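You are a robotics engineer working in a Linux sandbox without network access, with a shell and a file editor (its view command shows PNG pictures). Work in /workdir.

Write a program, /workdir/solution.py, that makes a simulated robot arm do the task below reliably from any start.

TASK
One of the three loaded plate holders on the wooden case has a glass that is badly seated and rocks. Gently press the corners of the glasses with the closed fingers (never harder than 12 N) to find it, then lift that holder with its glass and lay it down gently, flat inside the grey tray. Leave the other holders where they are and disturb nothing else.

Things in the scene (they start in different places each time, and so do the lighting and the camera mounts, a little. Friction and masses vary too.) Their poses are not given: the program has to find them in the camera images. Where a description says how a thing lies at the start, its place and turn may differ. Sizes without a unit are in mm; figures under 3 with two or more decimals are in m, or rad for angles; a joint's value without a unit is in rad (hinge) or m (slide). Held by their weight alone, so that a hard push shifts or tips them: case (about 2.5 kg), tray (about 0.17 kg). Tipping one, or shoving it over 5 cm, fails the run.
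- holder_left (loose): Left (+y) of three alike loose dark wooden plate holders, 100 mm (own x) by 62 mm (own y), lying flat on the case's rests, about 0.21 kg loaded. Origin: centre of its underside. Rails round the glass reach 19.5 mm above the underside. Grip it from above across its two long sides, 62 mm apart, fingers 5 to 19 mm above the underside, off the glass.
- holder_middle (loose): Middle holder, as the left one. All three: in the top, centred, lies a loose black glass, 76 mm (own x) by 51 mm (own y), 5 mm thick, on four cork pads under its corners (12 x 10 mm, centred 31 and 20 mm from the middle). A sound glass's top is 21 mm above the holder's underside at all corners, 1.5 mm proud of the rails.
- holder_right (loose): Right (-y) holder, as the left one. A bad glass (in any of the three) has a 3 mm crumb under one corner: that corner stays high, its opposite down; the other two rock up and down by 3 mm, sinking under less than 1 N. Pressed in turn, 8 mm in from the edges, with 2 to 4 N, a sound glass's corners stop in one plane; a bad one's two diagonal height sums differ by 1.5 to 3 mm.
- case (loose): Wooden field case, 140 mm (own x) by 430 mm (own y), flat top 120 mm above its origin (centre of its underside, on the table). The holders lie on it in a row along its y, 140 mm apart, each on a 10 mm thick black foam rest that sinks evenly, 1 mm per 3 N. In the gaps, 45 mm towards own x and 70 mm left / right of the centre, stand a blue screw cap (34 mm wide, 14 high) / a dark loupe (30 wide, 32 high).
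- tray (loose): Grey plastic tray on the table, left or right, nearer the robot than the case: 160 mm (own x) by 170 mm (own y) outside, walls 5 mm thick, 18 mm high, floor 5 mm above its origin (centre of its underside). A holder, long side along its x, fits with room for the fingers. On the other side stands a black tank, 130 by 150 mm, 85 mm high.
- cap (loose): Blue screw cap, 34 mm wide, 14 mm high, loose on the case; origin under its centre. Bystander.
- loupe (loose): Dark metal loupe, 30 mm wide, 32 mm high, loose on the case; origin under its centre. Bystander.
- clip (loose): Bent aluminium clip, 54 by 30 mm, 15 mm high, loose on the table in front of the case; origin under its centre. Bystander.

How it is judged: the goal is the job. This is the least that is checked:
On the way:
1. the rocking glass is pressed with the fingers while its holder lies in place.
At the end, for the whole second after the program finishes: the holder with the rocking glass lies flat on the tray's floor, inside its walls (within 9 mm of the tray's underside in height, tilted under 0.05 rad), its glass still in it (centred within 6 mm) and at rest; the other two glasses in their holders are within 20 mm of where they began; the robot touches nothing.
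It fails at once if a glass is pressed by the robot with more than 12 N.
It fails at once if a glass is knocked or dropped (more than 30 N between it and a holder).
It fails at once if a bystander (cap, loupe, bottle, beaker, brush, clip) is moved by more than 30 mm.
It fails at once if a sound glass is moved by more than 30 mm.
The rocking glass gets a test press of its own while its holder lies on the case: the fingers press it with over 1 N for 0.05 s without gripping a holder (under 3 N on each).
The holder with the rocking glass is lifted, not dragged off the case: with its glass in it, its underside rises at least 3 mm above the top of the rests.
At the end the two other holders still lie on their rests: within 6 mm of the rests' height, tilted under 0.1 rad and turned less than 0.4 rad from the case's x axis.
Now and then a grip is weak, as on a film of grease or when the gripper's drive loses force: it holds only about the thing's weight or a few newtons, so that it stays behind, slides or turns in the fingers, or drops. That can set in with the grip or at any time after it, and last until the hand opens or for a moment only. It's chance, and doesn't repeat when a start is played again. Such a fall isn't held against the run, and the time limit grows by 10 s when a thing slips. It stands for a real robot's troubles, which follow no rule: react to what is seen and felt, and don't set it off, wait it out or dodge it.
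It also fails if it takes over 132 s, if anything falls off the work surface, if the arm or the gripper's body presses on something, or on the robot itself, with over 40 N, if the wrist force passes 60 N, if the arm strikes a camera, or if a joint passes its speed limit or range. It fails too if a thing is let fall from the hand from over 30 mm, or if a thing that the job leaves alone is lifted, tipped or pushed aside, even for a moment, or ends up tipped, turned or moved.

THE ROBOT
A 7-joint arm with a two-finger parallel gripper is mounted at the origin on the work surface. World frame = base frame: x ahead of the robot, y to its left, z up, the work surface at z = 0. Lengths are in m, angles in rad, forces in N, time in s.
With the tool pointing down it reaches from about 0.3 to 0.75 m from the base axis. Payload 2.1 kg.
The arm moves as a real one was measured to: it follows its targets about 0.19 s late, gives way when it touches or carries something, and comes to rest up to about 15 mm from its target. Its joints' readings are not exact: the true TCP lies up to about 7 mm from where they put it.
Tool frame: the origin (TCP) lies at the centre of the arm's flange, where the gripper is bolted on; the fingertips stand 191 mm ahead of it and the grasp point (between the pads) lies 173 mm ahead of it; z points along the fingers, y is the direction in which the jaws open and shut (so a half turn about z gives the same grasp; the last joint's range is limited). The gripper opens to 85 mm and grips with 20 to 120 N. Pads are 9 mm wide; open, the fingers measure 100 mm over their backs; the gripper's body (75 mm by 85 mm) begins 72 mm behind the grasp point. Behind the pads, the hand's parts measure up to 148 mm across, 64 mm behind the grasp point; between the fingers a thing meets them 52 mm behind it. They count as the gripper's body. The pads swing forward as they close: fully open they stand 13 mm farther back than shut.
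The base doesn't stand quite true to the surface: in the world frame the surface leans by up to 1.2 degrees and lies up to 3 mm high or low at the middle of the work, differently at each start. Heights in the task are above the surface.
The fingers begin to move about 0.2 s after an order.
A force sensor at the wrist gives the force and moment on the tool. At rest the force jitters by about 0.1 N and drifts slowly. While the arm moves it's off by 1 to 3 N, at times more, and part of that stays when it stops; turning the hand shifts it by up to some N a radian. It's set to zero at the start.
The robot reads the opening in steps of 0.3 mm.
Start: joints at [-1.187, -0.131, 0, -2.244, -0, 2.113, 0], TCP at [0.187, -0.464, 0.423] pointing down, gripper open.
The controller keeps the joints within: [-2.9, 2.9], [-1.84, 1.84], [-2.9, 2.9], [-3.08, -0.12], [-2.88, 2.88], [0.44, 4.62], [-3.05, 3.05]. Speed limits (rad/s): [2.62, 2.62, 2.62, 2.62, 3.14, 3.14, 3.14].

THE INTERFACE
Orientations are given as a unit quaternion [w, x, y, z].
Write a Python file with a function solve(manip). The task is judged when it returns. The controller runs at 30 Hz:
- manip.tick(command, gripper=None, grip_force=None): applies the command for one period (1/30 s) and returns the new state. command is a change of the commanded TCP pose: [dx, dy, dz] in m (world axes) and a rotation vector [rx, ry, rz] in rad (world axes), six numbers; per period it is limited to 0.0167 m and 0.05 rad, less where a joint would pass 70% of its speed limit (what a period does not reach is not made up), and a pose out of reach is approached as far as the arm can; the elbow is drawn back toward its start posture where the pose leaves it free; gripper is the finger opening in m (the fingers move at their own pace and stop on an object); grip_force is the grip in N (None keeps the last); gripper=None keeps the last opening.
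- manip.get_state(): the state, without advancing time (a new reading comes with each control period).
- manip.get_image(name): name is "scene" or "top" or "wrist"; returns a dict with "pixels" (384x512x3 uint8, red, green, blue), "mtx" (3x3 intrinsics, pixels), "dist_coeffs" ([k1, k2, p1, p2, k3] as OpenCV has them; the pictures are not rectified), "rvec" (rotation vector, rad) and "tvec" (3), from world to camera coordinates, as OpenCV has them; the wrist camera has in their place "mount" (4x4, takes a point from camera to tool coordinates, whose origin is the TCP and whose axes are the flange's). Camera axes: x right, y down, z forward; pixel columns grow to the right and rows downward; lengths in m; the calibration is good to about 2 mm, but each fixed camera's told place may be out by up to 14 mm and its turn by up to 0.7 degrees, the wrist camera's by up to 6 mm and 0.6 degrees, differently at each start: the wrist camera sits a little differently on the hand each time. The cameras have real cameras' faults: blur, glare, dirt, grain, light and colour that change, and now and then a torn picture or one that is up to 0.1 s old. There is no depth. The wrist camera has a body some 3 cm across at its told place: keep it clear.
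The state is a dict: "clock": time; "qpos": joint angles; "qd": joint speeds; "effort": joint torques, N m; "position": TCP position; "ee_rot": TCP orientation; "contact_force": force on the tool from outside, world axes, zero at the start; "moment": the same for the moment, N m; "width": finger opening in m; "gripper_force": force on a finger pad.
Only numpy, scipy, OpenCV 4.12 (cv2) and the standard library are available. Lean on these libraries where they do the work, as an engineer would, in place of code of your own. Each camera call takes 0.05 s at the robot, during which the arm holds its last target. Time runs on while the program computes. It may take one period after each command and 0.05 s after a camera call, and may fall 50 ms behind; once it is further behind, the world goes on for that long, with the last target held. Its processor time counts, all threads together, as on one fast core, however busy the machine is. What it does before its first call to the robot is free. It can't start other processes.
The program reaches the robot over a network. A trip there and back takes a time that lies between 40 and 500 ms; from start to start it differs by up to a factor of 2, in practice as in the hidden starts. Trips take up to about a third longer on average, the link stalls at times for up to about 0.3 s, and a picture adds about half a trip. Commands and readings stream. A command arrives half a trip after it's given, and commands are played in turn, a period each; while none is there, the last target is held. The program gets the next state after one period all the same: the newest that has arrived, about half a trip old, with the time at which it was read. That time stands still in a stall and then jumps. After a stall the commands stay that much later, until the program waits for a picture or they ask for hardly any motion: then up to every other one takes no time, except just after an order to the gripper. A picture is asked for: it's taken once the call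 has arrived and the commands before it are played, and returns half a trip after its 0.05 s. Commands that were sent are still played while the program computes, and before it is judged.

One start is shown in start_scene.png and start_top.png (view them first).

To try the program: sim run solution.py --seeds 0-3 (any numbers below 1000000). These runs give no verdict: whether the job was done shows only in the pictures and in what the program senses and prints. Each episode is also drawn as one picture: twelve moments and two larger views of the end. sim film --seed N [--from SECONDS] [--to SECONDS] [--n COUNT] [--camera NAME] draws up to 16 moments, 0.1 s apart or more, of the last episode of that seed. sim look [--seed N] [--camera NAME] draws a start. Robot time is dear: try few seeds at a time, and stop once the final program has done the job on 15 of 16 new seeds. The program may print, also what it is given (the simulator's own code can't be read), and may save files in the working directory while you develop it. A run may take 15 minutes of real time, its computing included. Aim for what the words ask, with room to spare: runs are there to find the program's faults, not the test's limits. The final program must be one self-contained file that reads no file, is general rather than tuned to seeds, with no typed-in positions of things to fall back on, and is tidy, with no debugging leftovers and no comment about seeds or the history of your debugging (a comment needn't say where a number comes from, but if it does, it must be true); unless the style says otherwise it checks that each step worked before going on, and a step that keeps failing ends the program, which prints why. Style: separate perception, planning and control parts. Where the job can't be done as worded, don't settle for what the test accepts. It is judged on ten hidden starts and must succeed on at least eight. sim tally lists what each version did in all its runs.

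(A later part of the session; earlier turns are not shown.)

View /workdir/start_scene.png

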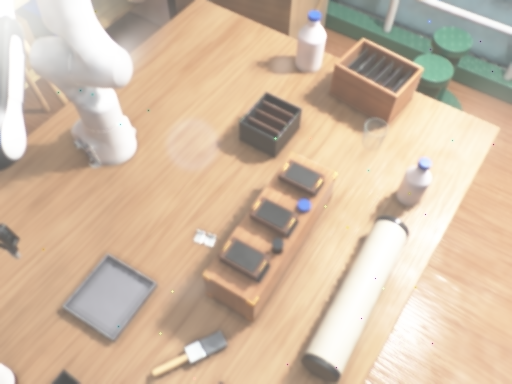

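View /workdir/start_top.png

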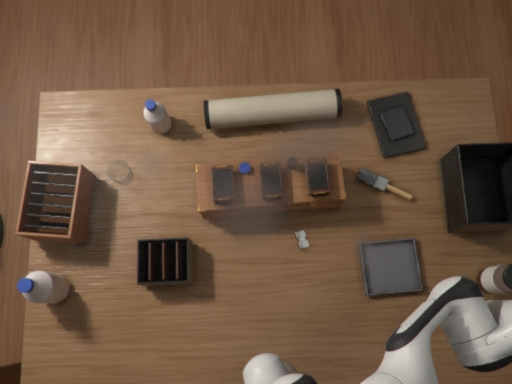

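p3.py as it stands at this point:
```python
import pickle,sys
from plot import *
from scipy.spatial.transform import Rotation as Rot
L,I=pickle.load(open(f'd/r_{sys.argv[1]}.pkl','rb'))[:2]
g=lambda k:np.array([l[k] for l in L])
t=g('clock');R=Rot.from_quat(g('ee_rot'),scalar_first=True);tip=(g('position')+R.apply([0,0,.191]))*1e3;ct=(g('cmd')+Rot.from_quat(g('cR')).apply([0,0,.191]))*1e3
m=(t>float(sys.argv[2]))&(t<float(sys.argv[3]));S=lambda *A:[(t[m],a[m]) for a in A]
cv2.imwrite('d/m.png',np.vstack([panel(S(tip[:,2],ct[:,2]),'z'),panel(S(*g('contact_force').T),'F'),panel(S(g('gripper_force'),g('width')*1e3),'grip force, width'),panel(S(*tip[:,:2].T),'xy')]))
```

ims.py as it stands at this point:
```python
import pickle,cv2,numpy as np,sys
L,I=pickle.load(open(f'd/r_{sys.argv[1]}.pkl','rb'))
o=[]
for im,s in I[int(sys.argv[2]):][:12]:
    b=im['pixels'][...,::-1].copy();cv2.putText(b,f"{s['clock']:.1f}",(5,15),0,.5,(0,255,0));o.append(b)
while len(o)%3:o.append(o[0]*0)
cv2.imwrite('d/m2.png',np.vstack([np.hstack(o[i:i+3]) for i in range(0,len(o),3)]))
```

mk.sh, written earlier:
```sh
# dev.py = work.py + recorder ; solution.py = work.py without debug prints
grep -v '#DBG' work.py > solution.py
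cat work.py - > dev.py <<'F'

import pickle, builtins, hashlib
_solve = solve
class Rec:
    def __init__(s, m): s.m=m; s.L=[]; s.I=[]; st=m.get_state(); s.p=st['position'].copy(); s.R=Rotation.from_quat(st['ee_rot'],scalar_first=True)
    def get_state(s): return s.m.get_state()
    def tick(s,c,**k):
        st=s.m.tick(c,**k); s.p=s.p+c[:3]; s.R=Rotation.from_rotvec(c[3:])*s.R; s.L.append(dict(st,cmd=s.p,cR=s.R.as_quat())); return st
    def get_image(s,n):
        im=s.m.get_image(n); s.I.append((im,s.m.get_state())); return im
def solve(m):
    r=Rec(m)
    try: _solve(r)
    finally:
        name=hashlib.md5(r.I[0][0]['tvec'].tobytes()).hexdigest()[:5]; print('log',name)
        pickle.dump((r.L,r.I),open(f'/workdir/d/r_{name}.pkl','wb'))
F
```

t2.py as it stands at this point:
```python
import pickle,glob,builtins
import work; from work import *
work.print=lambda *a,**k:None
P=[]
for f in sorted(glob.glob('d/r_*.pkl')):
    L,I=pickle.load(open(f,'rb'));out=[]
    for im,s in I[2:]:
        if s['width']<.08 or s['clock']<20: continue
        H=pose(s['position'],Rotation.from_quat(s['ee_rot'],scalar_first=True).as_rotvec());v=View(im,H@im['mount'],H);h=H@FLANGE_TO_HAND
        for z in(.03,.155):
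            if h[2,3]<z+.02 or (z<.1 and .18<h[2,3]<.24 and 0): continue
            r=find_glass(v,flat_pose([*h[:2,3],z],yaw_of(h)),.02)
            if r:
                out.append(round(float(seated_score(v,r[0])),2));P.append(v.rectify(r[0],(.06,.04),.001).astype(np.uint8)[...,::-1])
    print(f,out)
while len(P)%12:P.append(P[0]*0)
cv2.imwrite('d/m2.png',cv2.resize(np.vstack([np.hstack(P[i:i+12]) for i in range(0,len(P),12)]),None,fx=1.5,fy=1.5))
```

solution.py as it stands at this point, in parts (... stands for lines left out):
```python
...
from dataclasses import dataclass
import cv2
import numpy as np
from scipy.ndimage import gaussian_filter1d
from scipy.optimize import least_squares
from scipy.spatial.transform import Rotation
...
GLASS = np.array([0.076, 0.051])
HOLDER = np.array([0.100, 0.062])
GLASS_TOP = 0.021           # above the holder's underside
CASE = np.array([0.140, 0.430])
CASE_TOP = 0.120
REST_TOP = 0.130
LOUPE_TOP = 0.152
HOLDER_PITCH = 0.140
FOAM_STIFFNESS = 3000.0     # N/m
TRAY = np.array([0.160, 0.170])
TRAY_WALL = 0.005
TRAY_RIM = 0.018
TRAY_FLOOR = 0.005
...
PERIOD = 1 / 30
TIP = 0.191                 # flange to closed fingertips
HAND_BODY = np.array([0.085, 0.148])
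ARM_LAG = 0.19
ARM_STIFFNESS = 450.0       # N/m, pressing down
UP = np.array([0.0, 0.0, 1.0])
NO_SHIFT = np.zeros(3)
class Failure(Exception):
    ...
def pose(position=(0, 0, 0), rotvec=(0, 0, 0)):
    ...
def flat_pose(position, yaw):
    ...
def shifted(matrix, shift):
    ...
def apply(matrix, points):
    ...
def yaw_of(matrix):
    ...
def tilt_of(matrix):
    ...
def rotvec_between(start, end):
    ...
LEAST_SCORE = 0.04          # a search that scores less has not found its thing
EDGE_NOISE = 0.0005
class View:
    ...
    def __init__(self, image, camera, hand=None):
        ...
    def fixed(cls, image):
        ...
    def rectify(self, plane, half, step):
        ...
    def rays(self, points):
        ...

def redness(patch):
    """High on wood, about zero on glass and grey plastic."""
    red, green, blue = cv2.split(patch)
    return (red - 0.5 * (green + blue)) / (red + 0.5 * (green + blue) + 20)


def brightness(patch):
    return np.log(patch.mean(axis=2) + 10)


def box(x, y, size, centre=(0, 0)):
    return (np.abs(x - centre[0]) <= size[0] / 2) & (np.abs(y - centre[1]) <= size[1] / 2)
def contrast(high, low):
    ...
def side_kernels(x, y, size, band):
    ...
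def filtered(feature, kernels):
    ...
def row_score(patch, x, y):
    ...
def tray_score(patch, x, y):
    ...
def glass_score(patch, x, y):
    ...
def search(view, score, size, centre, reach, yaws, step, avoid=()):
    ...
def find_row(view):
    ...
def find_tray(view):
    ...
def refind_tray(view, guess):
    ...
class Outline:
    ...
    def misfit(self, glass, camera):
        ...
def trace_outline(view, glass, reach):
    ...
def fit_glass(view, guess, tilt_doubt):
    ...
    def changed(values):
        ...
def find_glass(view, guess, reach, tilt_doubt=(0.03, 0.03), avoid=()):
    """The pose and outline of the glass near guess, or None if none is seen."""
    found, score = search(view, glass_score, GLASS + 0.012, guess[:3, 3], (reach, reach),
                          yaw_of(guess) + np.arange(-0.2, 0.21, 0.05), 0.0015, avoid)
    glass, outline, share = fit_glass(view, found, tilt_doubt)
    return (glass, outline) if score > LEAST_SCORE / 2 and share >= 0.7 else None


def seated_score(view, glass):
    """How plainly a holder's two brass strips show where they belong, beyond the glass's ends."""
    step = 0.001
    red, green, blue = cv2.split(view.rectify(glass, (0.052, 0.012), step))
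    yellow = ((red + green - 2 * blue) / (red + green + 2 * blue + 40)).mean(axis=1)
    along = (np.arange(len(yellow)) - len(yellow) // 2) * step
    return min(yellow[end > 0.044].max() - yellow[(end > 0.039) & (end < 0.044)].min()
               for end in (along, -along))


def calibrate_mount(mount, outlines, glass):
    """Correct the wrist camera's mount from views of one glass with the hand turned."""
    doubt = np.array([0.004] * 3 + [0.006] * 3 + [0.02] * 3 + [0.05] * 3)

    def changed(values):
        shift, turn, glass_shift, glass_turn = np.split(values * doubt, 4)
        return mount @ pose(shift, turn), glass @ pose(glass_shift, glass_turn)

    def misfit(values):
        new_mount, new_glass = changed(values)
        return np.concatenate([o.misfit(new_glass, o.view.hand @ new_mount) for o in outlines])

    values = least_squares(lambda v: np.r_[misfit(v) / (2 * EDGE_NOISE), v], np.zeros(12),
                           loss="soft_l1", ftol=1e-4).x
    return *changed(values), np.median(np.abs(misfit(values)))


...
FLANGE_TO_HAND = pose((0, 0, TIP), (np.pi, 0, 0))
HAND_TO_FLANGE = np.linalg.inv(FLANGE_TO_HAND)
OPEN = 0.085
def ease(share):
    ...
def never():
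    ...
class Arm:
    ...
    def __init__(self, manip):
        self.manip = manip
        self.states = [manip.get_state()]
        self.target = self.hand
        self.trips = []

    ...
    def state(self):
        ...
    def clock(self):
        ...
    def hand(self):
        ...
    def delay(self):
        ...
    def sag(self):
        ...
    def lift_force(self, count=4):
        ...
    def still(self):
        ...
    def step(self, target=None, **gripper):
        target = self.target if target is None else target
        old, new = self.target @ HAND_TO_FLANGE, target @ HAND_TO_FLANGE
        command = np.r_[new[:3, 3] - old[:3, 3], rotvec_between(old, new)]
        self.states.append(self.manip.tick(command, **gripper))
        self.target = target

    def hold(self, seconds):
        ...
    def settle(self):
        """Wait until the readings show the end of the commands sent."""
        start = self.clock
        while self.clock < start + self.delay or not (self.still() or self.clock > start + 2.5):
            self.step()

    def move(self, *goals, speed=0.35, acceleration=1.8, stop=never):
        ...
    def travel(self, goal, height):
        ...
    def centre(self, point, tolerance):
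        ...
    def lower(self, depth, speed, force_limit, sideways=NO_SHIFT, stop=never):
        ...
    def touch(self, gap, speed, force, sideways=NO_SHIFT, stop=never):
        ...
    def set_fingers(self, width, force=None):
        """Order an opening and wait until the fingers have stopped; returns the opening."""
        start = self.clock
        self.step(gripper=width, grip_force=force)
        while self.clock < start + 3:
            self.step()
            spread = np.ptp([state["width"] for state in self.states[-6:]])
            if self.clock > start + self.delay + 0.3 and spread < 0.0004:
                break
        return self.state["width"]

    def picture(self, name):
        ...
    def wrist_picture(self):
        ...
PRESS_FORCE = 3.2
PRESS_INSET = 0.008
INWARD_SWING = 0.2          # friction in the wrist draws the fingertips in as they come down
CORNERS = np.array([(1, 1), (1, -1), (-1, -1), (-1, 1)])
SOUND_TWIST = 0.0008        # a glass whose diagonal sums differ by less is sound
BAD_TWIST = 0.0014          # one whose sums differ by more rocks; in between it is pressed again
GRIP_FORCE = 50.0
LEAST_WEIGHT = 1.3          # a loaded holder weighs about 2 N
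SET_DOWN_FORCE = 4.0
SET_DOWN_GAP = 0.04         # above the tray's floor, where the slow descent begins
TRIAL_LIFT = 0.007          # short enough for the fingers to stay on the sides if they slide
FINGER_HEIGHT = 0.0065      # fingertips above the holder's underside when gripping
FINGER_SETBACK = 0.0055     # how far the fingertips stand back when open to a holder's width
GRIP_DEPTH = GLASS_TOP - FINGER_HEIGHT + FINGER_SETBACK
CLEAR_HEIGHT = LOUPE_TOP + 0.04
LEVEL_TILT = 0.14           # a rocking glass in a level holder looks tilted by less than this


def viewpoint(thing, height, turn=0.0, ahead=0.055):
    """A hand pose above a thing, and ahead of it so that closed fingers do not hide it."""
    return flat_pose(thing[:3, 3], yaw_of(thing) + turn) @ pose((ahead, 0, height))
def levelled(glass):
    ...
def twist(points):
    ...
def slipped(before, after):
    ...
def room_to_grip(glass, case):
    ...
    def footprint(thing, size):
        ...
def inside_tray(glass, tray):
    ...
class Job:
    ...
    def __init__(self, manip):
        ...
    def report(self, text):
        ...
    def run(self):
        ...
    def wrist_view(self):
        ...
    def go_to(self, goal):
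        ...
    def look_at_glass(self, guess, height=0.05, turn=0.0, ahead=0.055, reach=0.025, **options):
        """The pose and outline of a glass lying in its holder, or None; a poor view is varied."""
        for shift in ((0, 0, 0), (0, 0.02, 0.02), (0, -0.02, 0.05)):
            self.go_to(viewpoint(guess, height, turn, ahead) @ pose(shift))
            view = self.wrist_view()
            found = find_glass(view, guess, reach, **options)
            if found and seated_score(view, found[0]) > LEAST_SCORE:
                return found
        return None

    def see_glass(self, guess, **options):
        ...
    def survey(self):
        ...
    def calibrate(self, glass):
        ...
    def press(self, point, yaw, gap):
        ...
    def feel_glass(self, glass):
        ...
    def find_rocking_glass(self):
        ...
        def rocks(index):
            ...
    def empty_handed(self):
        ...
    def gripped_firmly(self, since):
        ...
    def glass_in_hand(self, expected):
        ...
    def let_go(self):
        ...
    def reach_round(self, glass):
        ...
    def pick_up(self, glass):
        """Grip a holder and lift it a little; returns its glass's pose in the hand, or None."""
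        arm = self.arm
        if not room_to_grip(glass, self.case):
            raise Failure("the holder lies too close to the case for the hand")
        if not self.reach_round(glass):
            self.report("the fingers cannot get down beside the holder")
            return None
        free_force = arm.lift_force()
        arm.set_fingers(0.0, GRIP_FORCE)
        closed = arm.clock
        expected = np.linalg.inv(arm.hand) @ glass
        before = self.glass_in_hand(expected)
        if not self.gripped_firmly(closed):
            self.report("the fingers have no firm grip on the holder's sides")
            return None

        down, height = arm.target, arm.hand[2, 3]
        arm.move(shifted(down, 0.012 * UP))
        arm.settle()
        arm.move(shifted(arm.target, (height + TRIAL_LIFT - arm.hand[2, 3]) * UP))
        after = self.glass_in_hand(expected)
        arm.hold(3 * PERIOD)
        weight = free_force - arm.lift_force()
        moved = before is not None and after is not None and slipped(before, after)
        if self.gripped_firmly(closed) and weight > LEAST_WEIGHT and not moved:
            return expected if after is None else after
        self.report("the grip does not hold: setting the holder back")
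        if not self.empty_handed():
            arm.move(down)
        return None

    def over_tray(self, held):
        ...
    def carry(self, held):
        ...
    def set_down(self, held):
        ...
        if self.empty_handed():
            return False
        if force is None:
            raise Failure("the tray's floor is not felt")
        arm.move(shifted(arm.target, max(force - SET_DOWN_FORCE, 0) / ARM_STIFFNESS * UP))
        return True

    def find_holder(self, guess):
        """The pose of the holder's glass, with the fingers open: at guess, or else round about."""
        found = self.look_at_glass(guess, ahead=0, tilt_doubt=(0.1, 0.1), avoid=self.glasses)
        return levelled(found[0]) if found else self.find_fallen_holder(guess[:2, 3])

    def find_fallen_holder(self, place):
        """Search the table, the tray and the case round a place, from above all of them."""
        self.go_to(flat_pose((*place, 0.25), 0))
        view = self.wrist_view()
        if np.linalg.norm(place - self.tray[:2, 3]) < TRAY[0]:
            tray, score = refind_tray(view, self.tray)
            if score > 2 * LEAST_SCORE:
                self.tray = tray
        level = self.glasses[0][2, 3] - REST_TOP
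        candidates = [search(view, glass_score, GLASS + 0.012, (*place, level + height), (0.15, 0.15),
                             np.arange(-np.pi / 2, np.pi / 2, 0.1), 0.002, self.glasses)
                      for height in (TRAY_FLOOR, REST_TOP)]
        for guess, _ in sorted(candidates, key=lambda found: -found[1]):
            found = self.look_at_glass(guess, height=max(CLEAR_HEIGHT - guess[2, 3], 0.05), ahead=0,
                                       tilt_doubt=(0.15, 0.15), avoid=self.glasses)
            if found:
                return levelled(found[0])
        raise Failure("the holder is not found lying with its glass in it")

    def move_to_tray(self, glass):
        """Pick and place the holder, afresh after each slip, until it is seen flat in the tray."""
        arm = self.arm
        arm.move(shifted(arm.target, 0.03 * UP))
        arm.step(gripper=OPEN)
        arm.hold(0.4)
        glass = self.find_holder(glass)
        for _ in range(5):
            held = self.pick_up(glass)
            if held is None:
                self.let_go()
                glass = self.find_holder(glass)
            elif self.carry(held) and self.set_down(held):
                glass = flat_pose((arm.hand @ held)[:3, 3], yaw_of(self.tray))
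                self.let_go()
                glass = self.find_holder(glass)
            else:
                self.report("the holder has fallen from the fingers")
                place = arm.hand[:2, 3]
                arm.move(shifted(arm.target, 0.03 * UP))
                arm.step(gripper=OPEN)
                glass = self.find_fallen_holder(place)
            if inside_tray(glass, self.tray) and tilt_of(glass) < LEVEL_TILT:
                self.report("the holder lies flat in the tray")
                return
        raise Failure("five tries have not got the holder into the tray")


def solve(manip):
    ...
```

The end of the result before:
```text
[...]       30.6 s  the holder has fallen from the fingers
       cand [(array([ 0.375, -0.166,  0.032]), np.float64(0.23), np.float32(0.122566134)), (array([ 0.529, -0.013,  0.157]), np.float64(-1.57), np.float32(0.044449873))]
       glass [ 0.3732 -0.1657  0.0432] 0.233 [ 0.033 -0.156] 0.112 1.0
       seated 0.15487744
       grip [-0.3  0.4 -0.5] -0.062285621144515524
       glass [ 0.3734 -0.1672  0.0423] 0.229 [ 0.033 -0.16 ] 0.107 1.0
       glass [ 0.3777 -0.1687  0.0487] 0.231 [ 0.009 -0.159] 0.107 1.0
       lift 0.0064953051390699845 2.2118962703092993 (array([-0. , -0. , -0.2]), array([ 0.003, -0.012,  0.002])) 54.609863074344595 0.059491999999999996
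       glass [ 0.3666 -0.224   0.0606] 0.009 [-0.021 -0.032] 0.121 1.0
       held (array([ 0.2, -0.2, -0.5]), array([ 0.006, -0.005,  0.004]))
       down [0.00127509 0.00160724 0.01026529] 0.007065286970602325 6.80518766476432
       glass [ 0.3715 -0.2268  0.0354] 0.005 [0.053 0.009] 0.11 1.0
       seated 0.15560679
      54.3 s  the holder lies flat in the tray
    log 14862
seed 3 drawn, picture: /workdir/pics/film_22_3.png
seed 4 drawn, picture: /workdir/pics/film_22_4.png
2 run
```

```bash
cd /workdir; python3 p3.py 049b6 30 68; python3 ims.py 049b6 9
```

View /workdir/d/m.png

View /workdir/d/m2.png

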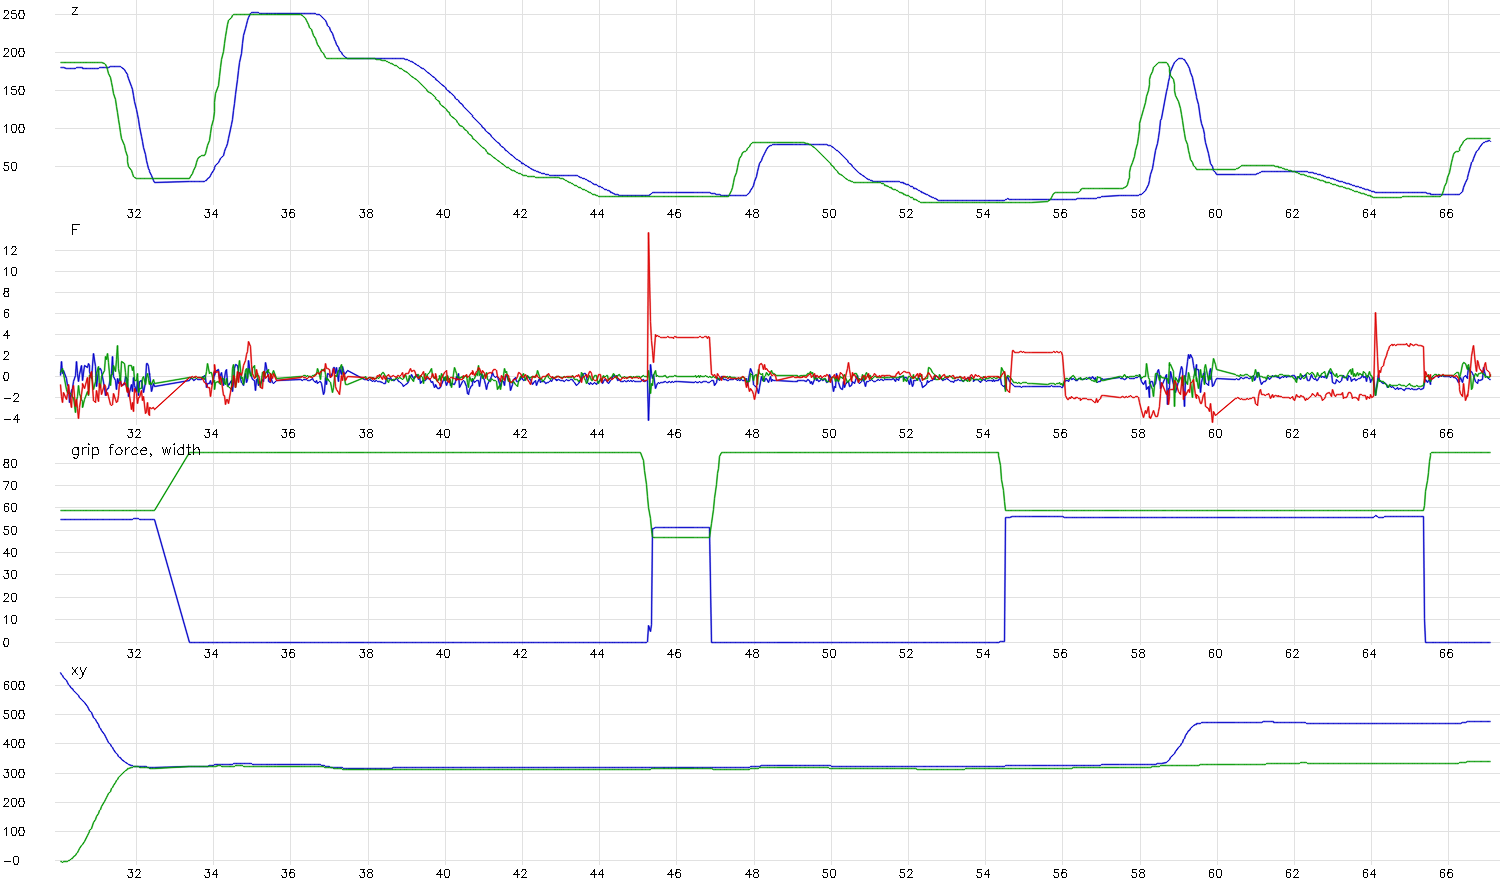

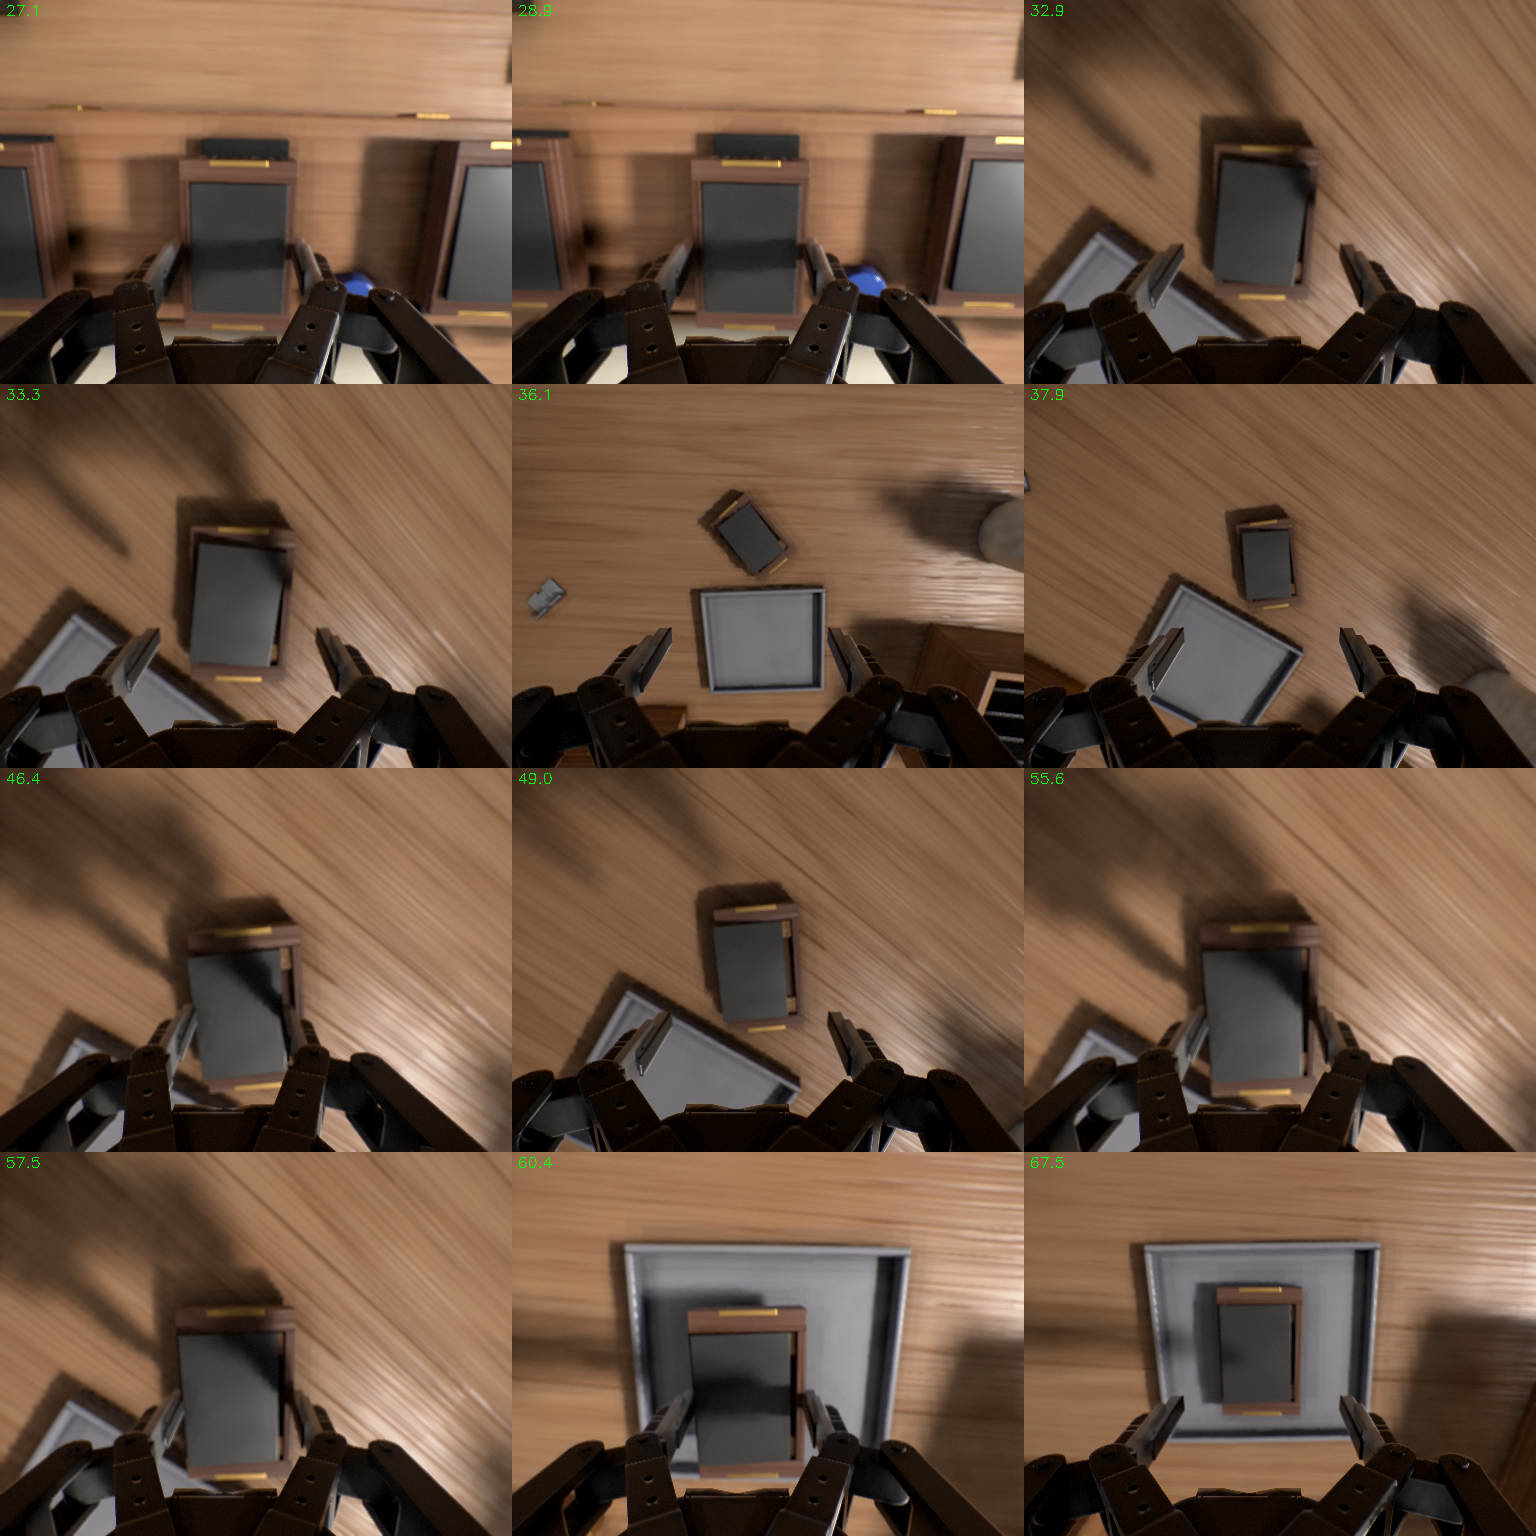

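```bash
cd /workdir; python3 - <<'E'
s=open('work.py').read()
def rep(a,b):
    global s
    assert s.count(a)==1,a
    s=s.replace(a,b)
def between(a,b,new):
    global s
    i=s.index(a);j=s.index(b,i);s=s[:i]+new+s[j:]
between("def seated_score(","def calibrate_mount(",'''def brass_strips(view, glass):
    """For each end of a holder: how plainly its brass strip shows, and how far off to the side."""
    step = 0.001
    patch = yellowness(view.rectify(glass, (0.052, 0.024), step))
    along, across = ((np.arange(n) - n // 2) * step for n in patch.shape)
    profile = patch[:, np.abs(across) < 0.012].mean(axis=1)
    scores, offsets = [], []
    for end in (along, -along):
        row = np.argmax(np.where(end > 0.044, profile, -np.inf))
        scores.append(profile[row] - profile[(end > 0.039) & (end < 0.044)].min())
        offsets.append(across[patch[row] >= profile[row] - abs(scores[-1]) / 2].mean())
    return np.array(scores), np.array(offsets)


def in_holder(view, glass):
    return brass_strips(view, glass)[0].min() > LEAST_SCORE


def off_centre(view, glass):
    """How far a glass lies to one side of its holder's middle."""
    return abs(brass_strips(view, glass)[1].mean())


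''')
rep("def brightness(",'''def yellowness(patch):
    red, green, blue = cv2.split(patch)
    return (red + green - 2 * blue) / (red + green + 2 * blue + 40)


def brightness(''')
rep("print('   seated', seated_score(view, found[0]))","print('   seated', np.round(brass_strips(view, found[0]), 4).tolist())")
rep("seated_score(view, found[0]) > LEAST_SCORE","in_holder(view, found[0])")
rep("""        if not room_to_grip(glass, self.case):
            raise Failure("the holder lies too close to the case for the hand")
""","")
between("    def find_holder(","    def find_fallen_holder",'''    def find_holder(self, guess, fallen=False):
        """The pose of the holder's glass, seen between the open fingers from close above."""
        options = dict(ahead=0, tilt_doubt=(0.1, 0.1), avoid=self.glasses)
        found = None if fallen else self.look_at_glass(guess, **options)
        if not found:
            guess = self.find_fallen_holder(guess[:2, 3])
            if not room_to_grip(guess, self.case):
                raise Failure("the holder lies too close to the case for the hand")
            found = self.look_at_glass(guess, **options)
            if not found or off_centre(found[1].view, found[0]) > MOST_OFF_CENTRE:
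                raise Failure("the glass has been jolted out of its seat: a grip could crush it")
        glass, outline = found
        self.report(f"holder at {glass[:2, 3].round(3)}, "
                    f"its glass {off_centre(outline.view, glass) * 1000:.1f} mm off centre")
        return levelled(glass)

''')
rep("""                place = arm.hand[:2, 3]
""","""                lost_at = arm.hand
""")
rep("glass = self.find_fallen_holder(place)","glass = self.find_holder(lost_at, fallen=True)")
rep("SET_DOWN_GAP = 0.04 ","SET_DOWN_GAP = 0.032")
rep("CLEAR_HEIGHT =","MOST_OFF_CENTRE = 0.0045    # farther, and a glass would stick out beyond the rails\nCLEAR_HEIGHT =")
rep("""        self.states.append(self.manip.tick(command, **gripper))
        self.target = target
""","""        self.states.append(self.manip.tick(command, **gripper))
        if target is not self.target:
            self.target, self.last_move = target, self.clock
""")
rep("        self.trips = []\n","        self.last_move = self.clock\n        self.trips = []\n")
rep("""        start = self.clock
        while self.clock < start + self.delay or not (self.still() or self.clock > start + 2.5):
            self.step()
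""","""        shown = self.last_move + self.delay
        while self.clock < shown or not (self.still() or self.clock > shown + 2):
            self.step()
""")
open('work.py','w').write(s)
E
sed -i 's/round(float(seated_score(v,r\[0\])),2)/(round(float(brass_strips(v,r[0])[0].min()),2),round(float(off_centre(v,r[0])*1e3),1))/' t2.py; python3 t2.py; sh mk.sh; sed -n '/=== control/,$p' solution.py
```

```text
d/r_03f1f.pkl [(0.13, 0.5), (0.11, 0.5)]
d/r_049b6.pkl [(0.16, 0.2), (0.12, 1.0), (0.13, 3.8), (0.12, 2.5)]
d/r_0ca7f.pkl [(0.15, 0.5), (0.14, 0.0), (0.15, 0.5), (0.15, 0.0), (0.14, 0.0)]
d/r_14862.pkl [(0.15, 0.8), (0.15, 0.5), (0.16, 0.0)]
d/r_2b682.pkl [(0.15, 0.5), (0.14, 0.5)]
d/r_43688.pkl []
d/r_47d38.pkl [(0.16, 0.0), (0.16, 0.2), (0.15, 0.2)]
d/r_4883e.pkl []
d/r_57ca7.pkl [(0.0, 2.5), (0.17, 1.4), (0.12, 0.5)]
d/r_9b53f.pkl [(0.12, 0.0), (0.1, 0.0)]
d/r_9ff94.pkl [(0.16, 0.0)]
d/r_bb748.pkl [(0.17, 1.3), (0.16, 0.2)]
# =========================================================================== control

# The hand's frame lies at the closed fingertips, z up the fingers, y across the jaws.
FLANGE_TO_HAND = pose((0, 0, TIP), (np.pi, 0, 0))
HAND_TO_FLANGE = np.linalg.inv(FLANGE_TO_HAND)
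OPEN = 0.085


def ease(share):
    share = np.clip(share, 0, 1)
    return share * share * (3 - 2 * share)


def never():
    return False


class Arm:
    """Moves the hand. Readings come late, so every move is bounded before it is sent."""

    def __init__(self, manip):
        self.manip = manip
        self.states = [manip.get_state()]
        self.target = self.hand
        self.last_move = self.clock
        self.trips = []

    @property
    def state(self):
        return self.states[-1]

    @property
    def clock(self):
        return self.state["clock"]

    @property
    def hand(self):
        turn = Rotation.from_quat(self.state["ee_rot"], scalar_first=True)
        return pose(self.state["position"], turn.as_rotvec()) @ FLANGE_TO_HAND

    @property
    def delay(self):
        """From giving a command to reading its effect."""
        return np.median(self.trips) + ARM_LAG

    @property
    def sag(self):
        """How far the hand stands above its target."""
        return self.hand[2, 3] - self.target[2, 3]

    def lift_force(self, count=4):
        return np.median([state["contact_force"][2] for state in self.states[-count:]])

    def still(self):
        recent = self.states[-4:]
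        spread = np.ptp([state["position"] for state in recent], axis=0).max()
        return recent[-1]["clock"] - recent[0]["clock"] > 2 * PERIOD and spread < 0.00015

    def step(self, target=None, **gripper):
        target = self.target if target is None else target
        old, new = self.target @ HAND_TO_FLANGE, target @ HAND_TO_FLANGE
        command = np.r_[new[:3, 3] - old[:3, 3], rotvec_between(old, new)]
        self.states.append(self.manip.tick(command, **gripper))
        if target is not self.target:
            self.target, self.last_move = target, self.clock

    def hold(self, seconds):
        for _ in range(round(seconds / PERIOD)):
            self.step()

    def settle(self):
        """Wait until the readings show the end of the commands sent."""
        shown = self.last_move + self.delay
        while self.clock < shown or not (self.still() or self.clock > shown + 2):
            self.step()

    def move(self, *goals, speed=0.35, acceleration=1.8, stop=never):
        """Pass smoothly by the goals, corners rounded; False if stop() ended the move."""
        legs, begin, previous = [], 0.0, self.target
        for goal in goals:
            shift, turn = goal[:3, 3] - previous[:3, 3], rotvec_between(previous, goal)
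            length, angle = np.linalg.norm(shift), np.linalg.norm(turn)
            duration = max(1.5 * length / speed, (6 * length / acceleration) ** 0.5, 1.2 * angle, 0.2)
            if legs:
                begin -= 0.4 * min(duration, legs[-1][1])
            legs.append((begin, duration, shift, turn))
            begin, previous = begin + duration, goal
        start = self.target
        for time in np.arange(PERIOD, begin + PERIOD, PERIOD):
            target = start.copy()
            for leg_begin, duration, shift, turn in legs:
                share = ease((time - leg_begin) / duration)
                target[:3, 3] += share * shift
                target[:3, :3] = Rotation.from_rotvec(share * turn).as_matrix() @ target[:3, :3]
            self.step(target)
            if stop():
                return False
        return True

    def travel(self, goal, height):
        """Go to goal: up to height first, then across, then down."""
        height = max(height, goal[2, 3])
        goals = [shifted(goal, (height - goal[2, 3]) * UP)]
        if self.target[2, 3] < height - 0.001:
            goals.insert(0, shifted(self.target, (height - self.target[2, 3]) * UP))
        if goal[2, 3] < height - 0.001:
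            goals.append(goal)
        self.move(*goals)

    def centre(self, point, tolerance):
        """Bring the hand over a point; returns the sideways error that is left."""
        for tries_left in (2, 1, 0):
            self.settle()
            error = np.r_[(point - self.hand[:3, 3])[:2], 0]
            if np.linalg.norm(error) < tolerance or not tries_left:
                return error
            self.move(shifted(self.target, error))

    def lower(self, depth, speed, force_limit, sideways=NO_SHIFT, stop=never):
        """Lower the target by depth, or until the upward force passes a limit, and settle."""
        start = self.target
        for time in np.arange(PERIOD, depth / speed + PERIOD, PERIOD):
            self.step(shifted(start, ease(time / 0.3) * sideways - min(speed * time, depth) * UP))
            if self.lift_force(3) > force_limit or stop():
                break
        self.settle()

    def touch(self, gap, speed, force, sideways=NO_SHIFT, stop=never):
        """From rest, press with about force on what lies about gap below.

        Returns the force reached, or None if nothing is met. Contact has to show both in the
        force and in the arm giving way, as the force alone shifts while the arm moves.
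        """
        free_force, free_sag = self.lift_force(), self.sag
        depth = gap + force / ARM_STIFFNESS
        for _ in range(5):
            self.lower(depth, speed, free_force + 0.7 * force, sideways, stop)
            self.hold(2 * PERIOD)
            if stop():
                break
            felt, given = self.lift_force(6) - free_force, self.sag - free_sag
            if (felt > 0.65 * force and given > 0.002) or given > 2 * force / ARM_STIFFNESS:
                return felt
            depth = max((force - max(felt, 0)) / ARM_STIFFNESS, 0.003)
            sideways = NO_SHIFT
        return None

    def set_fingers(self, width, force=None):
        """Order an opening and wait until the fingers have stopped; returns the opening."""
        start = self.clock
        self.step(gripper=width, grip_force=force)
        while self.clock < start + 3:
            self.step()
            spread = np.ptp([state["width"] for state in self.states[-6:]])
            if self.clock > start + self.delay + 0.3 and spread < 0.0004:
                break
        return self.state["width"]

    def picture(self, name):
        asked = self.clock
        image = self.manip.get_image(name)
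        self.states.append(self.manip.get_state())
        self.trips.append(np.clip((self.clock - asked - 0.05) / 1.5, 0.04, 0.5))
        return image

    def wrist_picture(self):
        """A picture taken with the hand at rest, and the hand's pose."""
        self.hold(0.45)
        for _ in range(3):
            image = self.picture("wrist")
            if np.abs(self.state["qd"]).max() < 0.02:
                break
        return image, self.hand


# ========================================================================== planning

PRESS_FORCE = 3.2
PRESS_INSET = 0.008
INWARD_SWING = 0.2          # friction in the wrist draws the fingertips in as they come down
CORNERS = np.array([(1, 1), (1, -1), (-1, -1), (-1, 1)])
SOUND_TWIST = 0.0008        # a glass whose diagonal sums differ by less is sound
BAD_TWIST = 0.0014          # one whose sums differ by more rocks; in between it is pressed again
GRIP_FORCE = 50.0
LEAST_WEIGHT = 1.3          # a loaded holder weighs about 2 N
SET_DOWN_FORCE = 4.0
SET_DOWN_GAP = 0.032        # above the tray's floor, where the slow descent begins
TRIAL_LIFT = 0.007          # short enough for the fingers to stay on the sides if they slide
FINGER_HEIGHT = 0.0065      # fingertips above the holder's underside when gripping
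FINGER_SETBACK = 0.0055     # how far the fingertips stand back when open to a holder's width
GRIP_DEPTH = GLASS_TOP - FINGER_HEIGHT + FINGER_SETBACK
MOST_OFF_CENTRE = 0.0045    # farther, and a glass would stick out beyond the rails
CLEAR_HEIGHT = LOUPE_TOP + 0.04
LEVEL_TILT = 0.14           # a rocking glass in a level holder looks tilted by less than this


def viewpoint(thing, height, turn=0.0, ahead=0.055):
    """A hand pose above a thing, and ahead of it so that closed fingers do not hide it."""
    return flat_pose(thing[:3, 3], yaw_of(thing) + turn) @ pose((ahead, 0, height))


def levelled(glass):
    """The pose of a glass, made level unless its holder is plainly tilted."""
    return glass if tilt_of(glass) > LEVEL_TILT else flat_pose(glass[:3, 3], yaw_of(glass))


def twist(points):
    """How much the two diagonals' height sums differ, the common slope taken out."""
    signs = CORNERS.prod(axis=1)
    terms = np.column_stack([np.ones(4), points[:, :2] - points[:, :2].mean(axis=0), signs / 4])
    return abs(np.linalg.solve(terms, points[:, 2])[3])


def slipped(before, after):
    """Whether two poses of a glass in the hand show a slide or a turn about the jaws' axis."""
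    slide = np.linalg.norm((after - before)[:3, 3])
    return slide > 0.003 or abs(rotvec_between(before, after)[1]) > LEVEL_TILT


def room_to_grip(glass, case):
    """Whether the hand can get down to a holder without meeting the case."""
    def footprint(thing, size):
        return tuple(thing[:2, 3] * 1000), tuple(size * 1000), np.degrees(yaw_of(thing))

    overlap, _ = cv2.rotatedRectangleIntersection(footprint(glass, HAND_BODY), footprint(case, CASE + 0.01))
    return glass[2, 3] > CASE_TOP or overlap == cv2.INTERSECT_NONE


def inside_tray(glass, tray):
    corners = apply(np.linalg.inv(tray) @ glass, np.column_stack([CORNERS * HOLDER / 2, np.zeros(4)]))
    return np.all(np.abs(corners[:, :2]) < TRAY / 2 - TRAY_WALL + 0.002)


class Job:
    """The steps of the task. A holder is known by the pose of its glass's top."""

    def __init__(self, manip):
        self.arm = Arm(manip)
        self.mount = None           # wrist camera in the hand's frame
        self.tray = None            # pose of its rim
        self.case = None            # pose of the middle of its row of glasses
        self.glasses = []
        self.touched = False        # whether a touch has tied the camera's heights to the arm's

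    def report(self, text):
        print(f"{self.arm.clock:6.1f} s  {text}")

    def run(self):
        self.survey()
        index = self.find_rocking_glass()
        self.move_to_tray(self.glasses.pop(index))

    # ---- looking

    def wrist_view(self):
        image, hand = self.arm.wrist_picture()
        if self.mount is None:
            self.mount = HAND_TO_FLANGE @ np.asarray(image["mount"])
        return View(image, hand @ self.mount, hand)

    def go_to(self, goal):
        """Move the empty hand; for all but short ways, above everything on the case."""
        far = np.linalg.norm((goal - self.arm.target)[:2, 3]) > 0.03
        self.arm.travel(goal, CLEAR_HEIGHT if far else goal[2, 3])

    def look_at_glass(self, guess, height=0.05, turn=0.0, ahead=0.055, reach=0.025, **options):
        """The pose and outline of a glass lying in its holder, or None; a poor view is varied."""
        for shift in ((0, 0, 0), (0, 0.02, 0.02), (0, -0.02, 0.05)):
            self.go_to(viewpoint(guess, height, turn, ahead) @ pose(shift))
            view = self.wrist_view()
            found = find_glass(view, guess, reach, **options)
            if found and in_holder(view, found[0]):
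                return found
        return None

    def see_glass(self, guess, **options):
        found = self.look_at_glass(guess, **options)
        if not found:
            raise Failure("a glass cannot be made out from close above")
        return found

    def survey(self):
        """Find the tray and the row of holders, and calibrate the wrist camera."""
        views = [View.fixed(self.arm.picture(name)) for name in ("top", "scene")]
        self.arm.step(gripper=0.0)
        row, score = max(map(find_row, views), key=lambda found: found[1])
        if score < LEAST_SCORE:
            raise Failure("the holders are not seen")

        for guess, _ in sorted(map(find_tray, views), key=lambda found: -found[1]):
            self.go_to(viewpoint(guess, 0.24))
            tray_view = self.wrist_view()
            tray, score = refind_tray(tray_view, guess)
            if score > LEAST_SCORE:
                break
        else:
            raise Failure("the tray is not seen")

        side = np.sign(tray[1, 3] - row[1, 3])
        guesses = [row @ pose((0, side * place, 0)) for place in (HOLDER_PITCH, 0, -HOLDER_PITCH)]
        first = self.calibrate(guesses[0])
        shift = first[:3, 3] - guesses[0][:3, 3]
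        self.glasses = [first] + [shifted(guess, shift) for guess in guesses[1:]]
        self.case = shifted(row, shift)
        tray_view.camera = tray_view.hand @ self.mount
        self.tray, _ = refind_tray(tray_view, tray)
        self.report(f"tray at {self.tray[:2, 3].round(3)}, first holder at {first[:2, 3].round(3)}")

    def calibrate(self, glass):
        """Look at one glass with the hand turned three ways; returns its pose."""
        for _ in range(2):
            outlines = []
            for height, turn, reach in ((0.09, -1.0, 0.05), (0.06, 1.0, 0.025), (0.05, 0.0, 0.025)):
                seen, outline = self.see_glass(glass, height=height, turn=turn, reach=reach)
                glass = levelled(seen)
                outlines.append(outline)
            mount, glass, misfit = calibrate_mount(self.mount, outlines, glass)
            if misfit < 0.001:
                self.mount = mount
                return levelled(glass)
        raise Failure("the wrist camera's views of a glass do not agree")

    # ---- pressing

    def press(self, point, yaw, gap):
        """Press the glass at point; returns where the unloaded surface is."""
        arm = self.arm
        outward = np.r_[point[:2], 0] / np.linalg.norm(point[:2])
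        aim = point + INWARD_SWING * gap * outward
        for _ in range(3):
            arm.travel(flat_pose(point + gap * UP, yaw), point[2] + gap + 0.012)
            error = arm.centre(aim, 0.005)
            force = arm.touch(arm.hand[2, 3] - point[2], 0.012, PRESS_FORCE, error)
            if force is None:
                raise Failure("no glass is felt where one was seen")
            surface = arm.hand[:3, 3] + force / FOAM_STIFFNESS * UP
            miss = np.r_[(surface - point)[:2], 0]
            if np.linalg.norm(miss) < 0.0055:
                return surface
            aim = aim - miss
        raise Failure("the fingers keep missing a corner")

    def feel_glass(self, glass):
        """Press the four corners; returns the twist and the glass's pose at the height felt."""
        spots = apply(glass, np.column_stack([CORNERS * (GLASS / 2 - PRESS_INSET), np.zeros(4)]))
        felt = []
        for spot in spots:
            if felt:
                spot[2] = np.mean(felt, axis=0)[2]
            gap = 0.009 if self.touched or felt else 0.02
            felt.append(self.press(spot, yaw_of(glass), gap))
        rise = (np.median(felt, axis=0)[2] - glass[2, 3]) * UP
        if not self.touched:
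            self.mount, self.touched = shifted(self.mount, rise), True
        return twist(np.array(felt)), shifted(glass, rise)

    def find_rocking_glass(self):
        """Test the glasses in turn until one rocks; returns its index."""
        twists = [[] for _ in self.glasses]

        def rocks(index):
            glass = self.glasses[index]
            if self.touched:
                glass = self.see_glass(glass)[0]
            value, self.glasses[index] = self.feel_glass(flat_pose(glass[:3, 3], yaw_of(glass)))
            twists[index].append(value)
            self.report(f"glass {index + 1}: diagonals differ by {value * 1000:.2f} mm")
            return value > BAD_TWIST or (len(twists[index]) > 1 and min(twists[index]) > SOUND_TWIST)

        for index in range(len(twists)):
            if rocks(index) or (twists[index][0] > SOUND_TWIST and rocks(index)):
                return index
        for index in np.argsort([-np.mean(values) for values in twists]):
            if rocks(index):
                return index
        raise Failure("none of the glasses is felt to rock")

    # ---- carrying

    def empty_handed(self):
        """Whether the fingers are anywhere but on a holder's long sides."""
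        return not GLASS[1] + 0.004 < self.arm.state["width"] < HOLDER[1] + 0.005

    def gripped_firmly(self, since):
        pads = [state["gripper_force"] for state in self.arm.states if state["clock"] >= since]
        return not self.empty_handed() and min(pads) > GRIP_FORCE / 2

    def glass_in_hand(self, expected):
        """The pose of the held glass in the hand's frame, or None if it cannot be made out."""
        view = self.wrist_view()
        found = find_glass(view, view.hand @ expected, 0.012, tilt_doubt=(0.02, 0.3))
        return np.linalg.inv(view.hand) @ found[0] if found else None

    def let_go(self):
        self.arm.set_fingers(OPEN)
        self.arm.move(shifted(self.arm.target, 0.06 * UP))

    def reach_round(self, glass):
        """Bring the open fingers down beside a holder; returns whether they got there."""
        arm = self.arm
        grip = glass @ pose(-GRIP_DEPTH * UP)
        above = shifted(grip, (GRIP_DEPTH + 0.004) * UP)
        blocked = arm.lift_force() + 6
        arm.move(shifted(above, (arm.target[2, 3] - above[2, 3]) * UP))
        if not arm.move(above, speed=0.055, stop=lambda: arm.lift_force() > blocked):
            return False
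        error = arm.centre(grip[:3, 3], 0.005)
        force_limit = arm.lift_force() + 3
        for _ in range(2):
            arm.lower(arm.hand[2, 3] - grip[2, 3], 0.025, force_limit, error)
            error = np.r_[(grip - arm.hand)[:2, 3], 0]
            if arm.hand[2, 3] - grip[2, 3] < 0.0015 or arm.lift_force() > force_limit:
                break
        if np.linalg.norm(error) > 0.002:
            arm.move(shifted(arm.target, error))
            arm.settle()
        return arm.hand[2, 3] - grip[2, 3] < 0.005

    def pick_up(self, glass):
        """Grip a holder and lift it a little; returns its glass's pose in the hand, or None."""
        arm = self.arm
        if not self.reach_round(glass):
            self.report("the fingers cannot get down beside the holder")
            return None
        free_force = arm.lift_force()
        arm.set_fingers(0.0, GRIP_FORCE)
        closed = arm.clock
        expected = np.linalg.inv(arm.hand) @ glass
        before = self.glass_in_hand(expected)
        if not self.gripped_firmly(closed):
            self.report("the fingers have no firm grip on the holder's sides")
            return None

        down, height = arm.target, arm.hand[2, 3]
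        arm.move(shifted(down, 0.012 * UP))
        arm.settle()
        arm.move(shifted(arm.target, (height + TRIAL_LIFT - arm.hand[2, 3]) * UP))
        after = self.glass_in_hand(expected)
        arm.hold(3 * PERIOD)
        weight = free_force - arm.lift_force()
        moved = before is not None and after is not None and slipped(before, after)
        if self.gripped_firmly(closed) and weight > LEAST_WEIGHT and not moved:
            return expected if after is None else after
        self.report("the grip does not hold: setting the holder back")
        if not self.empty_handed():
            arm.move(down)
        return None

    def over_tray(self, held):
        """The hand pose that has the held holder level, a little above the tray's middle."""
        glass = shifted(self.tray, (TRAY_FLOOR + SET_DOWN_GAP + GLASS_TOP - TRAY_RIM) * UP)
        return glass @ np.linalg.inv(levelled(held))

    def carry(self, held):
        """Bring the held holder over the tray, not over the other glasses; False if it is lost."""
        arm = self.arm
        goal = self.over_tray(held)
        height = max(glass[2, 3] for glass in self.glasses) + 0.028
        way = [shifted(arm.target, (height - arm.target[2, 3]) * UP)]
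        if arm.target[2, 3] > CASE_TOP / 2:
            way.append(shifted(way[0], -0.08 * self.case[:3, 0]))
        way += [shifted(goal, (height - goal[2, 3]) * UP), goal]
        return arm.move(*way, acceleration=1.2, stop=self.empty_handed)

    def set_down(self, held):
        """Lower the held holder until the tray's floor bears it; False if it is lost."""
        arm = self.arm
        seen = self.glass_in_hand(held)
        if self.empty_handed():
            return False
        if seen is not None and slipped(held, seen):
            self.report("the holder has shifted in the fingers: allowing for it")
            held = seen
            arm.move(self.over_tray(held), acceleration=0.5)
        above = self.over_tray(held)[:3, 3]
        error = arm.centre(above, 0.008)
        gap = arm.hand[2, 3] - above[2] + SET_DOWN_GAP
        force = arm.touch(gap + 0.005, 0.016, SET_DOWN_FORCE, error, self.empty_handed)
        if self.empty_handed():
            return False
        if force is None:
            raise Failure("the tray's floor is not felt")
        arm.move(shifted(arm.target, max(force - SET_DOWN_FORCE, 0) / ARM_STIFFNESS * UP))
        return True

    def find_holder(self, guess, fallen=False):
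        """The pose of the holder's glass, seen between the open fingers from close above."""
        options = dict(ahead=0, tilt_doubt=(0.1, 0.1), avoid=self.glasses)
        found = None if fallen else self.look_at_glass(guess, **options)
        if not found:
            guess = self.find_fallen_holder(guess[:2, 3])
            if not room_to_grip(guess, self.case):
                raise Failure("the holder lies too close to the case for the hand")
            found = self.look_at_glass(guess, **options)
            if not found or off_centre(found[1].view, found[0]) > MOST_OFF_CENTRE:
                raise Failure("the glass has been jolted out of its seat: a grip could crush it")
        glass, outline = found
        self.report(f"holder at {glass[:2, 3].round(3)}, "
                    f"its glass {off_centre(outline.view, glass) * 1000:.1f} mm off centre")
        return levelled(glass)

    def find_fallen_holder(self, place):
        """Search the table, the tray and the case round a place, from above all of them."""
        self.go_to(flat_pose((*place, 0.25), 0))
        view = self.wrist_view()
        if np.linalg.norm(place - self.tray[:2, 3]) < TRAY[0]:
            tray, score = refind_tray(view, self.tray)
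            if score > 2 * LEAST_SCORE:
                self.tray = tray
        level = self.glasses[0][2, 3] - REST_TOP
        candidates = [search(view, glass_score, GLASS + 0.012, (*place, level + height), (0.15, 0.15),
                             np.arange(-np.pi / 2, np.pi / 2, 0.1), 0.002, self.glasses)
                      for height in (TRAY_FLOOR, REST_TOP)]
        for guess, _ in sorted(candidates, key=lambda found: -found[1]):
            found = self.look_at_glass(guess, height=max(CLEAR_HEIGHT - guess[2, 3], 0.05), ahead=0,
                                       tilt_doubt=(0.15, 0.15), avoid=self.glasses)
            if found:
                return levelled(found[0])
        raise Failure("the holder is not found lying with its glass in it")

    def move_to_tray(self, glass):
        """Pick and place the holder, afresh after each slip, until it is seen flat in the tray."""
        arm = self.arm
        arm.move(shifted(arm.target, 0.03 * UP))
        arm.step(gripper=OPEN)
        arm.hold(0.4)
        glass = self.find_holder(glass)
        for _ in range(5):
            held = self.pick_up(glass)
            if held is None:
                self.let_go()
                glass = self.find_holder(glass)
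            elif self.carry(held) and self.set_down(held):
                glass = flat_pose((arm.hand @ held)[:3, 3], yaw_of(self.tray))
                self.let_go()
                glass = self.find_holder(glass)
            else:
                self.report("the holder has fallen from the fingers")
                lost_at = arm.hand
                arm.move(shifted(arm.target, 0.03 * UP))
                arm.step(gripper=OPEN)
                glass = self.find_holder(lost_at, fallen=True)
            if inside_tray(glass, self.tray) and tilt_of(glass) < LEVEL_TILT:
                self.report("the holder lies flat in the tray")
                return
        raise Failure("five tries have not got the holder into the tray")


def solve(manip):
    job = Job(manip)
    try:
        job.run()
    except Failure as failure:
        job.report(f"giving up: {failure}")
        job.arm.move(shifted(job.arm.target, 0.03 * UP))
```

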